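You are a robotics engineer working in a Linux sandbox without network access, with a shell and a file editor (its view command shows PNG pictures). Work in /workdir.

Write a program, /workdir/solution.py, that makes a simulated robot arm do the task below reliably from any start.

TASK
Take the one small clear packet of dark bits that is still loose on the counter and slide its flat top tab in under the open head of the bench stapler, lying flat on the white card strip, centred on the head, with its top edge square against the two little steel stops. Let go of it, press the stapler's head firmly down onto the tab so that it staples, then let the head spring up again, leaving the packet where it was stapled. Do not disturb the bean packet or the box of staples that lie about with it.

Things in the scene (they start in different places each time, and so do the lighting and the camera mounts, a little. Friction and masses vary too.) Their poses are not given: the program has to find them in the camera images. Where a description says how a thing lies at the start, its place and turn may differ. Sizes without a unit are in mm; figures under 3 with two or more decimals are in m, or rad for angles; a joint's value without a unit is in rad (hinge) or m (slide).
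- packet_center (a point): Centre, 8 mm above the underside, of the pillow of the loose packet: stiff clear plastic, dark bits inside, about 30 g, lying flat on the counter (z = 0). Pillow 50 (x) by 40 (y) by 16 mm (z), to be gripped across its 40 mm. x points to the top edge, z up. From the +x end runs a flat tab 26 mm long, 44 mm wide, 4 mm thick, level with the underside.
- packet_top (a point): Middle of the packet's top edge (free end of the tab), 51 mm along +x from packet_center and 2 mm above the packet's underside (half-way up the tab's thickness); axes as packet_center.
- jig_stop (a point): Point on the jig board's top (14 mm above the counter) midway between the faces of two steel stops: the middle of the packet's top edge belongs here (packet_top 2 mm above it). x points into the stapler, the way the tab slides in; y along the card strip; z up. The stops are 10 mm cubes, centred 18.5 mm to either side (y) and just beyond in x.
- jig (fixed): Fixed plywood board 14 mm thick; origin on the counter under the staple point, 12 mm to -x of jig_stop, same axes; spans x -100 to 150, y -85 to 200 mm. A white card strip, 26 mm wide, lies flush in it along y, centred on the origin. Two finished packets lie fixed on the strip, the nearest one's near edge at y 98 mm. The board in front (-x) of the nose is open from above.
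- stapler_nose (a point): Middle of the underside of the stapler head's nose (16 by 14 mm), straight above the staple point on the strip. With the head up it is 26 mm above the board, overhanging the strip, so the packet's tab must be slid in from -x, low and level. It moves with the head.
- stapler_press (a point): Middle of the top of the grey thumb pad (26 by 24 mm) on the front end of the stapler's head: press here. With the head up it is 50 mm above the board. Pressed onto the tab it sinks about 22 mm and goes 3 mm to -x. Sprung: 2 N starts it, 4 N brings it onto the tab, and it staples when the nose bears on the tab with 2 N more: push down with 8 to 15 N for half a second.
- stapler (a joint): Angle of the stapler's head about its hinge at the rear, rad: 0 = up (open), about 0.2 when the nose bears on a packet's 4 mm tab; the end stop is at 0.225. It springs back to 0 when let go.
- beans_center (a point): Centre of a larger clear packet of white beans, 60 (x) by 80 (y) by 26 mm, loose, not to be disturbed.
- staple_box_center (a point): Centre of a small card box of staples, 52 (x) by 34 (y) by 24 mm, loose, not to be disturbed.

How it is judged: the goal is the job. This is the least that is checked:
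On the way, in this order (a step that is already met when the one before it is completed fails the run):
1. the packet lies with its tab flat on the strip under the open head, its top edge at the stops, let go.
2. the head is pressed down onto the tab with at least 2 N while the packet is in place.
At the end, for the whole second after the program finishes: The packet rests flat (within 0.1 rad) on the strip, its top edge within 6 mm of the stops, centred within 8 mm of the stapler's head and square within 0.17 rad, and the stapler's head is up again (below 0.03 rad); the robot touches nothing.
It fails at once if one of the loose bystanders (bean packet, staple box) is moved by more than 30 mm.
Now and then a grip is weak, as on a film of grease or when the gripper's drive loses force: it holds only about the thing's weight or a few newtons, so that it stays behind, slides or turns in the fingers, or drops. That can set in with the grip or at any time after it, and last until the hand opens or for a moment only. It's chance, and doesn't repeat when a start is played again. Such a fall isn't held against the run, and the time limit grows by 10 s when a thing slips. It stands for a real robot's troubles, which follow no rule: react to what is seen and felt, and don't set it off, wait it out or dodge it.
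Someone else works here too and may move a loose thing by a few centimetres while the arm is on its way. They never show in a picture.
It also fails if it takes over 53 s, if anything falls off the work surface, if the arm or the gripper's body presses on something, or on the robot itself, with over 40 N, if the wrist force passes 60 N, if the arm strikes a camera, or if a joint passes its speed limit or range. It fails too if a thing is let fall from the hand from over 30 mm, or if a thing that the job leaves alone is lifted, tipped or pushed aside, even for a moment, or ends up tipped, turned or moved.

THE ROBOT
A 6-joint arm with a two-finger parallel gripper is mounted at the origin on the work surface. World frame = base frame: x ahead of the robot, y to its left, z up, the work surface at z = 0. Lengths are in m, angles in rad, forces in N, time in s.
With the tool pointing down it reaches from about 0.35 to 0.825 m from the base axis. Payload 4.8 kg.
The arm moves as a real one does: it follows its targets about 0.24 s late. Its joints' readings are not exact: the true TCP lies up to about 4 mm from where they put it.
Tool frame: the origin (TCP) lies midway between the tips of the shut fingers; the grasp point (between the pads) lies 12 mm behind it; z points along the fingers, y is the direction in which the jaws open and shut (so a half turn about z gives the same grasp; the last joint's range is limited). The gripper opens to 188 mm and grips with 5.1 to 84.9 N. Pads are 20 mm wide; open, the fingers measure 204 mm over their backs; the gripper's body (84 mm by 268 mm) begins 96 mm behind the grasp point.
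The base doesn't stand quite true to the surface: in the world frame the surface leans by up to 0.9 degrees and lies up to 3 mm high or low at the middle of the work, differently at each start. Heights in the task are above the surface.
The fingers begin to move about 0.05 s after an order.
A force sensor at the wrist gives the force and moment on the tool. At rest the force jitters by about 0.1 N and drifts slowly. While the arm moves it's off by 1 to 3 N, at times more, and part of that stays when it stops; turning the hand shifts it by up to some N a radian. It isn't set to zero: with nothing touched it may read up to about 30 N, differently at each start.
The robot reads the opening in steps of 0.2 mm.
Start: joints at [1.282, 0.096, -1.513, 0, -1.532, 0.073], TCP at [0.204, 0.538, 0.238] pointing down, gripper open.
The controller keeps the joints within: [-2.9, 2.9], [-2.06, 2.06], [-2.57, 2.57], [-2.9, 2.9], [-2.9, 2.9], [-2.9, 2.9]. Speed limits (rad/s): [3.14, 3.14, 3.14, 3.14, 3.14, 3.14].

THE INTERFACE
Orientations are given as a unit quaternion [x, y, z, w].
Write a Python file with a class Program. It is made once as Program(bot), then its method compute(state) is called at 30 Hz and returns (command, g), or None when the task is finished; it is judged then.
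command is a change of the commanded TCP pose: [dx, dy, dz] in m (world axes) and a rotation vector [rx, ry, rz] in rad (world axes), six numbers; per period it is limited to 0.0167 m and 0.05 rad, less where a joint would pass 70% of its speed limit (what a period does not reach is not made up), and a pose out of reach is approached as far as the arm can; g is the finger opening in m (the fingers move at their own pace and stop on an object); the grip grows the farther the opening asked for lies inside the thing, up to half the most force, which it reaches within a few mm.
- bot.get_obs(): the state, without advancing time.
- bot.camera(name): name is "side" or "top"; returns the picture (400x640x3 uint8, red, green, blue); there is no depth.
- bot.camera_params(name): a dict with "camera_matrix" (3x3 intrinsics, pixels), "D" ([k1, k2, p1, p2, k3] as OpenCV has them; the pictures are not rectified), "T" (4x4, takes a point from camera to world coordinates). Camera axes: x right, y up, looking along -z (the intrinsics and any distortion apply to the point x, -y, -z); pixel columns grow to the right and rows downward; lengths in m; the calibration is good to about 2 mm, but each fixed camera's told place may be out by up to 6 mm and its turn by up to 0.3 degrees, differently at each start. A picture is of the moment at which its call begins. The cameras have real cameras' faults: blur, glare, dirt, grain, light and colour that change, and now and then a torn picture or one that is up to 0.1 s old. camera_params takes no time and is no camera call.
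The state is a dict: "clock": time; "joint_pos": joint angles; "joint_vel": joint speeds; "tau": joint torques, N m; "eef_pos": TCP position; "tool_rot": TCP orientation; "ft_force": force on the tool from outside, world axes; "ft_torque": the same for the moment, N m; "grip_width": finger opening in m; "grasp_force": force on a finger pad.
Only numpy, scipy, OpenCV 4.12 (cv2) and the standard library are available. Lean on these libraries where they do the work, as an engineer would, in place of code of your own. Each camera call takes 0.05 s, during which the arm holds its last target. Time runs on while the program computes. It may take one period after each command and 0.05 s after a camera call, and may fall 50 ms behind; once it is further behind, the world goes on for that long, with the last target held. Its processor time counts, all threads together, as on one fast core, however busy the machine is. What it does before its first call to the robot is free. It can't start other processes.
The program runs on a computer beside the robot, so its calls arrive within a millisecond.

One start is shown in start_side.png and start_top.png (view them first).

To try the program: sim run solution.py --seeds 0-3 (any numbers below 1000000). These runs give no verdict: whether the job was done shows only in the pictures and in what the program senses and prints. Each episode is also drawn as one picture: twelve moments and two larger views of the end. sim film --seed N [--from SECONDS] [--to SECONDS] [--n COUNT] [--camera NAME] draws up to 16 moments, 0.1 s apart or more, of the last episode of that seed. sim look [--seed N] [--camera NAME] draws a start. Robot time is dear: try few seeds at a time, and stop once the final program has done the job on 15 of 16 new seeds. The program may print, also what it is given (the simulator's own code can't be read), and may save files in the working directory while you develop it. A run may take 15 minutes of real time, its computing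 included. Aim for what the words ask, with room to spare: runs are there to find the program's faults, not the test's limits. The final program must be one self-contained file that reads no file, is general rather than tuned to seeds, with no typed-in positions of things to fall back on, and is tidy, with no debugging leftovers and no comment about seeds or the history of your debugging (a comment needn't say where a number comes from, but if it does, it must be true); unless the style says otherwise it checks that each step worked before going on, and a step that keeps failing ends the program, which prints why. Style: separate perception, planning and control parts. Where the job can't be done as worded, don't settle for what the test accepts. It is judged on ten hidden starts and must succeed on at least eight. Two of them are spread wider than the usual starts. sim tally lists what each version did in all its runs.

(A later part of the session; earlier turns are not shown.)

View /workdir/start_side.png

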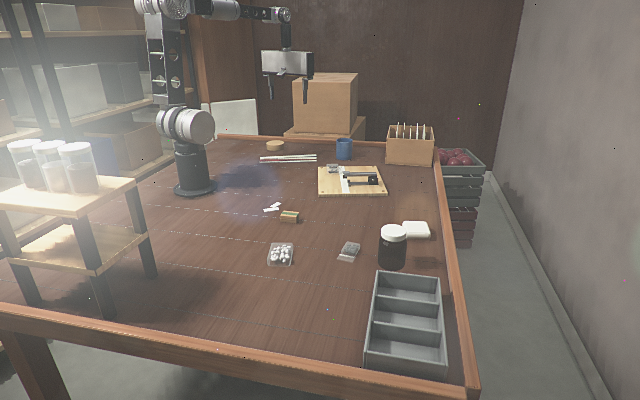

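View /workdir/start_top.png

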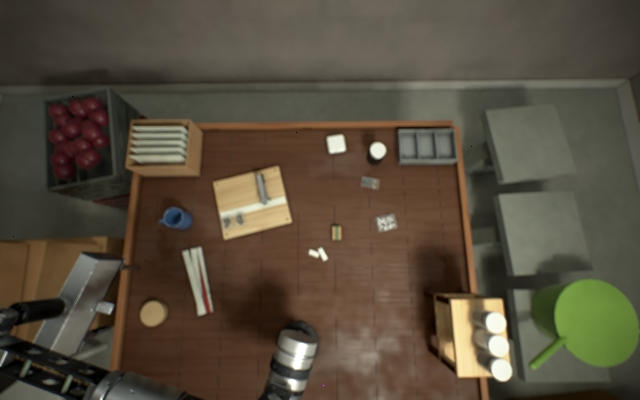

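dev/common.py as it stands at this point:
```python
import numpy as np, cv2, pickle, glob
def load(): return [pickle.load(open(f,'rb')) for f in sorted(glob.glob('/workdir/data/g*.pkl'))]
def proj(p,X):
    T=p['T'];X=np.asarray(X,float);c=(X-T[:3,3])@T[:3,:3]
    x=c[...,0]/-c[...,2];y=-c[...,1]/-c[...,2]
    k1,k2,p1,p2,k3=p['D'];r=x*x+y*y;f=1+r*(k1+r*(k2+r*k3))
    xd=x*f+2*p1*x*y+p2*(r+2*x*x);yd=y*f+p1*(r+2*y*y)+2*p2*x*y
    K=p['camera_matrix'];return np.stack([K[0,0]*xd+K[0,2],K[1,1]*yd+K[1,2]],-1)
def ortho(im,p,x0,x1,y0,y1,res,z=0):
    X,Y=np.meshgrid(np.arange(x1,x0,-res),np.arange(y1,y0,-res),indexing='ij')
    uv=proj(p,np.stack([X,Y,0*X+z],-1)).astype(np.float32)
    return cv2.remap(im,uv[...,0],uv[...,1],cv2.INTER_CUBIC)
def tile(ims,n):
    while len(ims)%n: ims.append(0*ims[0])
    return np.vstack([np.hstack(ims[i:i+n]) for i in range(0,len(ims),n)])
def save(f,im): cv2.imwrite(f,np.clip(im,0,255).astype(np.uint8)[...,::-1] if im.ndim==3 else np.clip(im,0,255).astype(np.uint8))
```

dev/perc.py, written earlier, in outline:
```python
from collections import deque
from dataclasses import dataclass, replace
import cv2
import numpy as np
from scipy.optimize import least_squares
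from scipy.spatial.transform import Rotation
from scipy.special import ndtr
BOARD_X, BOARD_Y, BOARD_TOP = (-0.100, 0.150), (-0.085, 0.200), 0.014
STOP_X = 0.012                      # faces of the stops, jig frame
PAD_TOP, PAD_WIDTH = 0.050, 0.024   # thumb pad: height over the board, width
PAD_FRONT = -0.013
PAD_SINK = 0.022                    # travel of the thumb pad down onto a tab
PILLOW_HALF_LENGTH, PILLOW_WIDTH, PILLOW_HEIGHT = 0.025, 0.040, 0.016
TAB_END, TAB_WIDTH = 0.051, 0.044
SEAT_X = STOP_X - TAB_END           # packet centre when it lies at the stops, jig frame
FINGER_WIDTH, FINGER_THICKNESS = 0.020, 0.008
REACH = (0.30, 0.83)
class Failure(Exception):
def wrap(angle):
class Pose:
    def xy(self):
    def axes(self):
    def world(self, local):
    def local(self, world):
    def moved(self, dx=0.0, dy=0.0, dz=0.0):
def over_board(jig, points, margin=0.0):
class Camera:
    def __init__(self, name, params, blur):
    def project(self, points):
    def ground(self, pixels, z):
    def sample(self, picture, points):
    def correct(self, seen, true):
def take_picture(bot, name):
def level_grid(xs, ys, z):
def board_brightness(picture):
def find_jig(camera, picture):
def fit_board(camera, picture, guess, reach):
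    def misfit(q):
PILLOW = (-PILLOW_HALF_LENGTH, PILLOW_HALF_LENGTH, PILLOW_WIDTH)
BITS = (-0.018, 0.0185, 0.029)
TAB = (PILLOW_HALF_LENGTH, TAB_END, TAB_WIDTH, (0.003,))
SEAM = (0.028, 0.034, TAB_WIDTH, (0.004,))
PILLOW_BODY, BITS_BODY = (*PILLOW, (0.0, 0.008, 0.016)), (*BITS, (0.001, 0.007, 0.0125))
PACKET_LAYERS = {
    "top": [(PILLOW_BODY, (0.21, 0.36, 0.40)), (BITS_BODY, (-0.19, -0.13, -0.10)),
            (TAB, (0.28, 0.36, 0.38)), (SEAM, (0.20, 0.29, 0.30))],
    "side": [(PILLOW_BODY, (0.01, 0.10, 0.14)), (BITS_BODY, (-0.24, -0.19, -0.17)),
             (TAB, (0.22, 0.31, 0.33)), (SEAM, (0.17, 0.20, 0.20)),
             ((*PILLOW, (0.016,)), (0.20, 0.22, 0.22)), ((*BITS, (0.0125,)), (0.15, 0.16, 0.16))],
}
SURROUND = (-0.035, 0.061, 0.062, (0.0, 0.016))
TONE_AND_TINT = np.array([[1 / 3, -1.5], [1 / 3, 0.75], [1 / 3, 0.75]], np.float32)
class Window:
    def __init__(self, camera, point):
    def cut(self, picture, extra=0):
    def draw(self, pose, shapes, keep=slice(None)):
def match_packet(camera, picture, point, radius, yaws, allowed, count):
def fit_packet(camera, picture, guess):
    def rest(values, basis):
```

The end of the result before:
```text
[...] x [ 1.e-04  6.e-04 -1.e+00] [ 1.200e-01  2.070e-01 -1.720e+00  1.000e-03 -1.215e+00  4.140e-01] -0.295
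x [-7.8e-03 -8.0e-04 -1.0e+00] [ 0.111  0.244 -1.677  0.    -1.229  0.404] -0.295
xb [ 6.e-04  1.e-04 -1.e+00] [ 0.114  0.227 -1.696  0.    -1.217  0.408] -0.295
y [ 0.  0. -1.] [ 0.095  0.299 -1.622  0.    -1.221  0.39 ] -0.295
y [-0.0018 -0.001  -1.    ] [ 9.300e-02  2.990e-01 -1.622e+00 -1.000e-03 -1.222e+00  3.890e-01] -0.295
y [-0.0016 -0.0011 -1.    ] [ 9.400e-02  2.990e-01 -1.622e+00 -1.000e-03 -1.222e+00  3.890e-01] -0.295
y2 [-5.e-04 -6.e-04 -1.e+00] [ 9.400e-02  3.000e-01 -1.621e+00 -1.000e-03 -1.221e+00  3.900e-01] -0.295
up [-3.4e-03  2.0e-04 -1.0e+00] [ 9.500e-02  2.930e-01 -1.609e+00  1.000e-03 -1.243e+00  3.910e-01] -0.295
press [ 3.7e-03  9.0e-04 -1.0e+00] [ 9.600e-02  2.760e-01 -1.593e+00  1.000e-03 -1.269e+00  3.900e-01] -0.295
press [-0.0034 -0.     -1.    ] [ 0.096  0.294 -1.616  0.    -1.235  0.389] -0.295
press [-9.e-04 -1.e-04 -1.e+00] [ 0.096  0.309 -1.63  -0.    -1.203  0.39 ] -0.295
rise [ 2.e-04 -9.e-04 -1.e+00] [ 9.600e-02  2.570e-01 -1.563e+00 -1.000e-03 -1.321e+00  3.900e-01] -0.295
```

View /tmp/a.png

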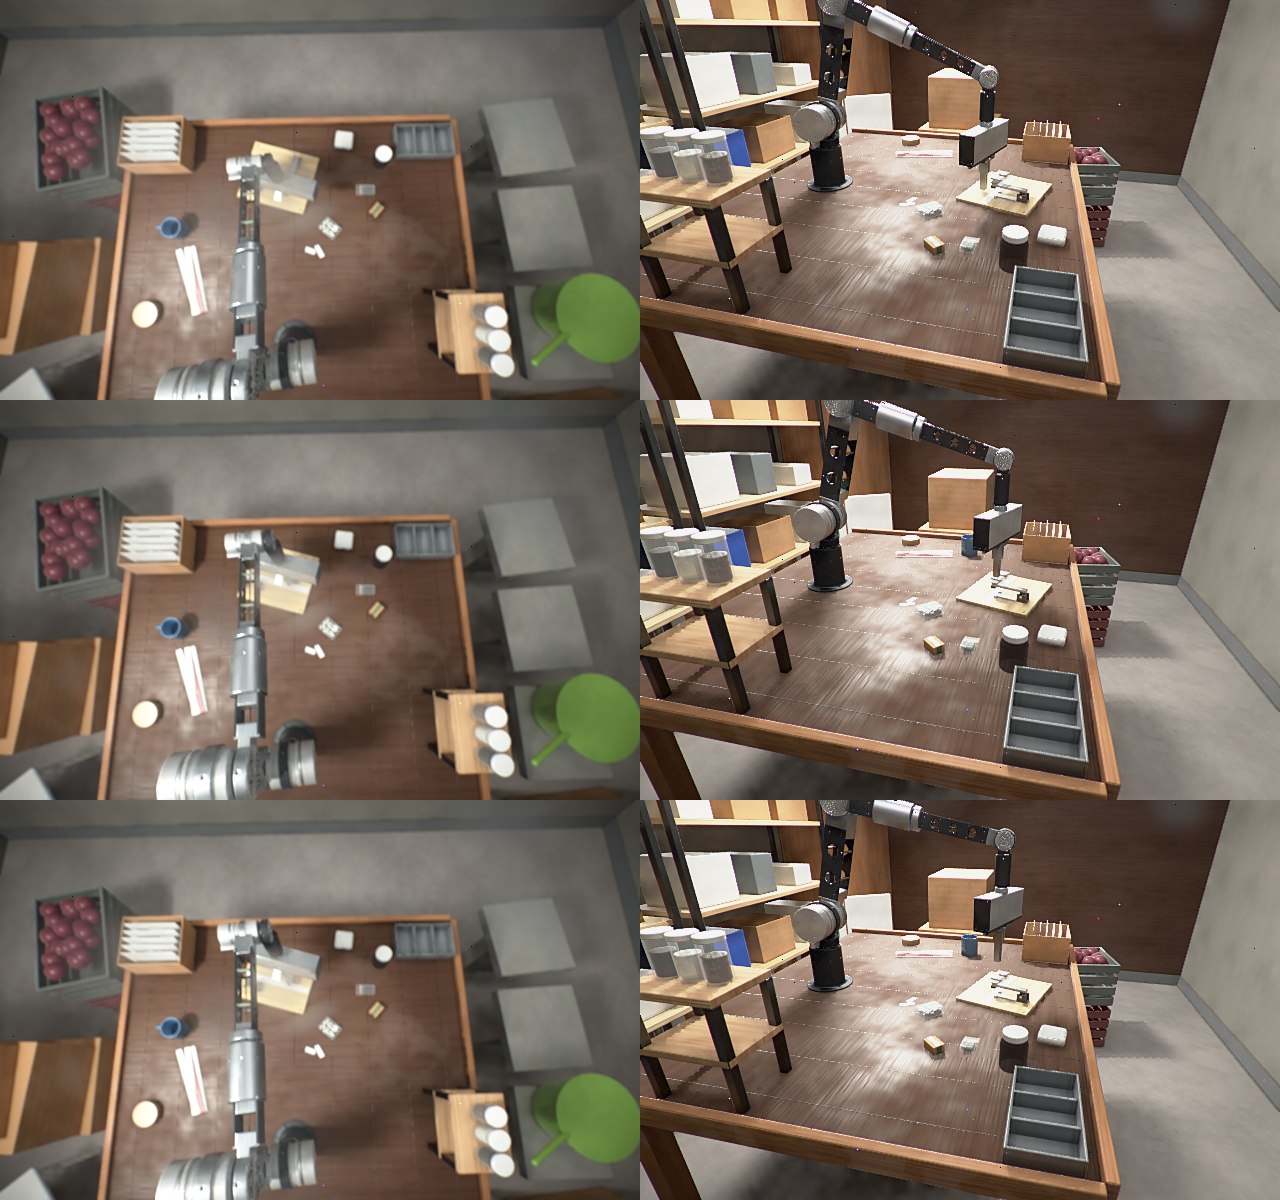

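```bash
cd /workdir/dev; cat > t2.py <<'E'
from common import *
from perc import *
D=load();Tr=np.load('truth.npy')
class B:
    def __init__(s,d):s.d=d;s.k=0
    def camera(s,n):s.k+=1;return s.d[n][s.k%4]
ims=[]
for i,d in enumerate(D):
    top=Camera('top',d['top_p'],.94);a=take_picture(B(d),'top')
    grid=level_grid(np.arange(.85,.25,-.004),np.arange(.15,-.6,-.004),.015)
    plan=cv2.GaussianBlur(top.sample(a,grid),(0,0),.8)
    bg=cv2.medianBlur(plan.astype(np.uint8),41).astype(np.float32)
    c=np.abs(plan-bg).max(2)
    m=(c>np.maximum(14,5*np.median(c))).astype(np.uint8)
    m=cv2.morphologyEx(cv2.morphologyEx(m,cv2.MORPH_CLOSE,np.ones((3,3))),cv2.MORPH_OPEN,np.ones((4,4)))
    o=cv2.resize(plan,None,fx=1.5,fy=1.5).astype(np.uint8).copy();cs,_=cv2.findContours(cv2.resize(m,None,fx=1.5,fy=1.5,interpolation=0),cv2.RETR_LIST,1);cv2.drawContours(o,cs,-1,(0,255,0),1);ims.append(o)
save('/tmp/a.png',tile(ims,6))
E
python3 t2.py
```

View /tmp/a.png

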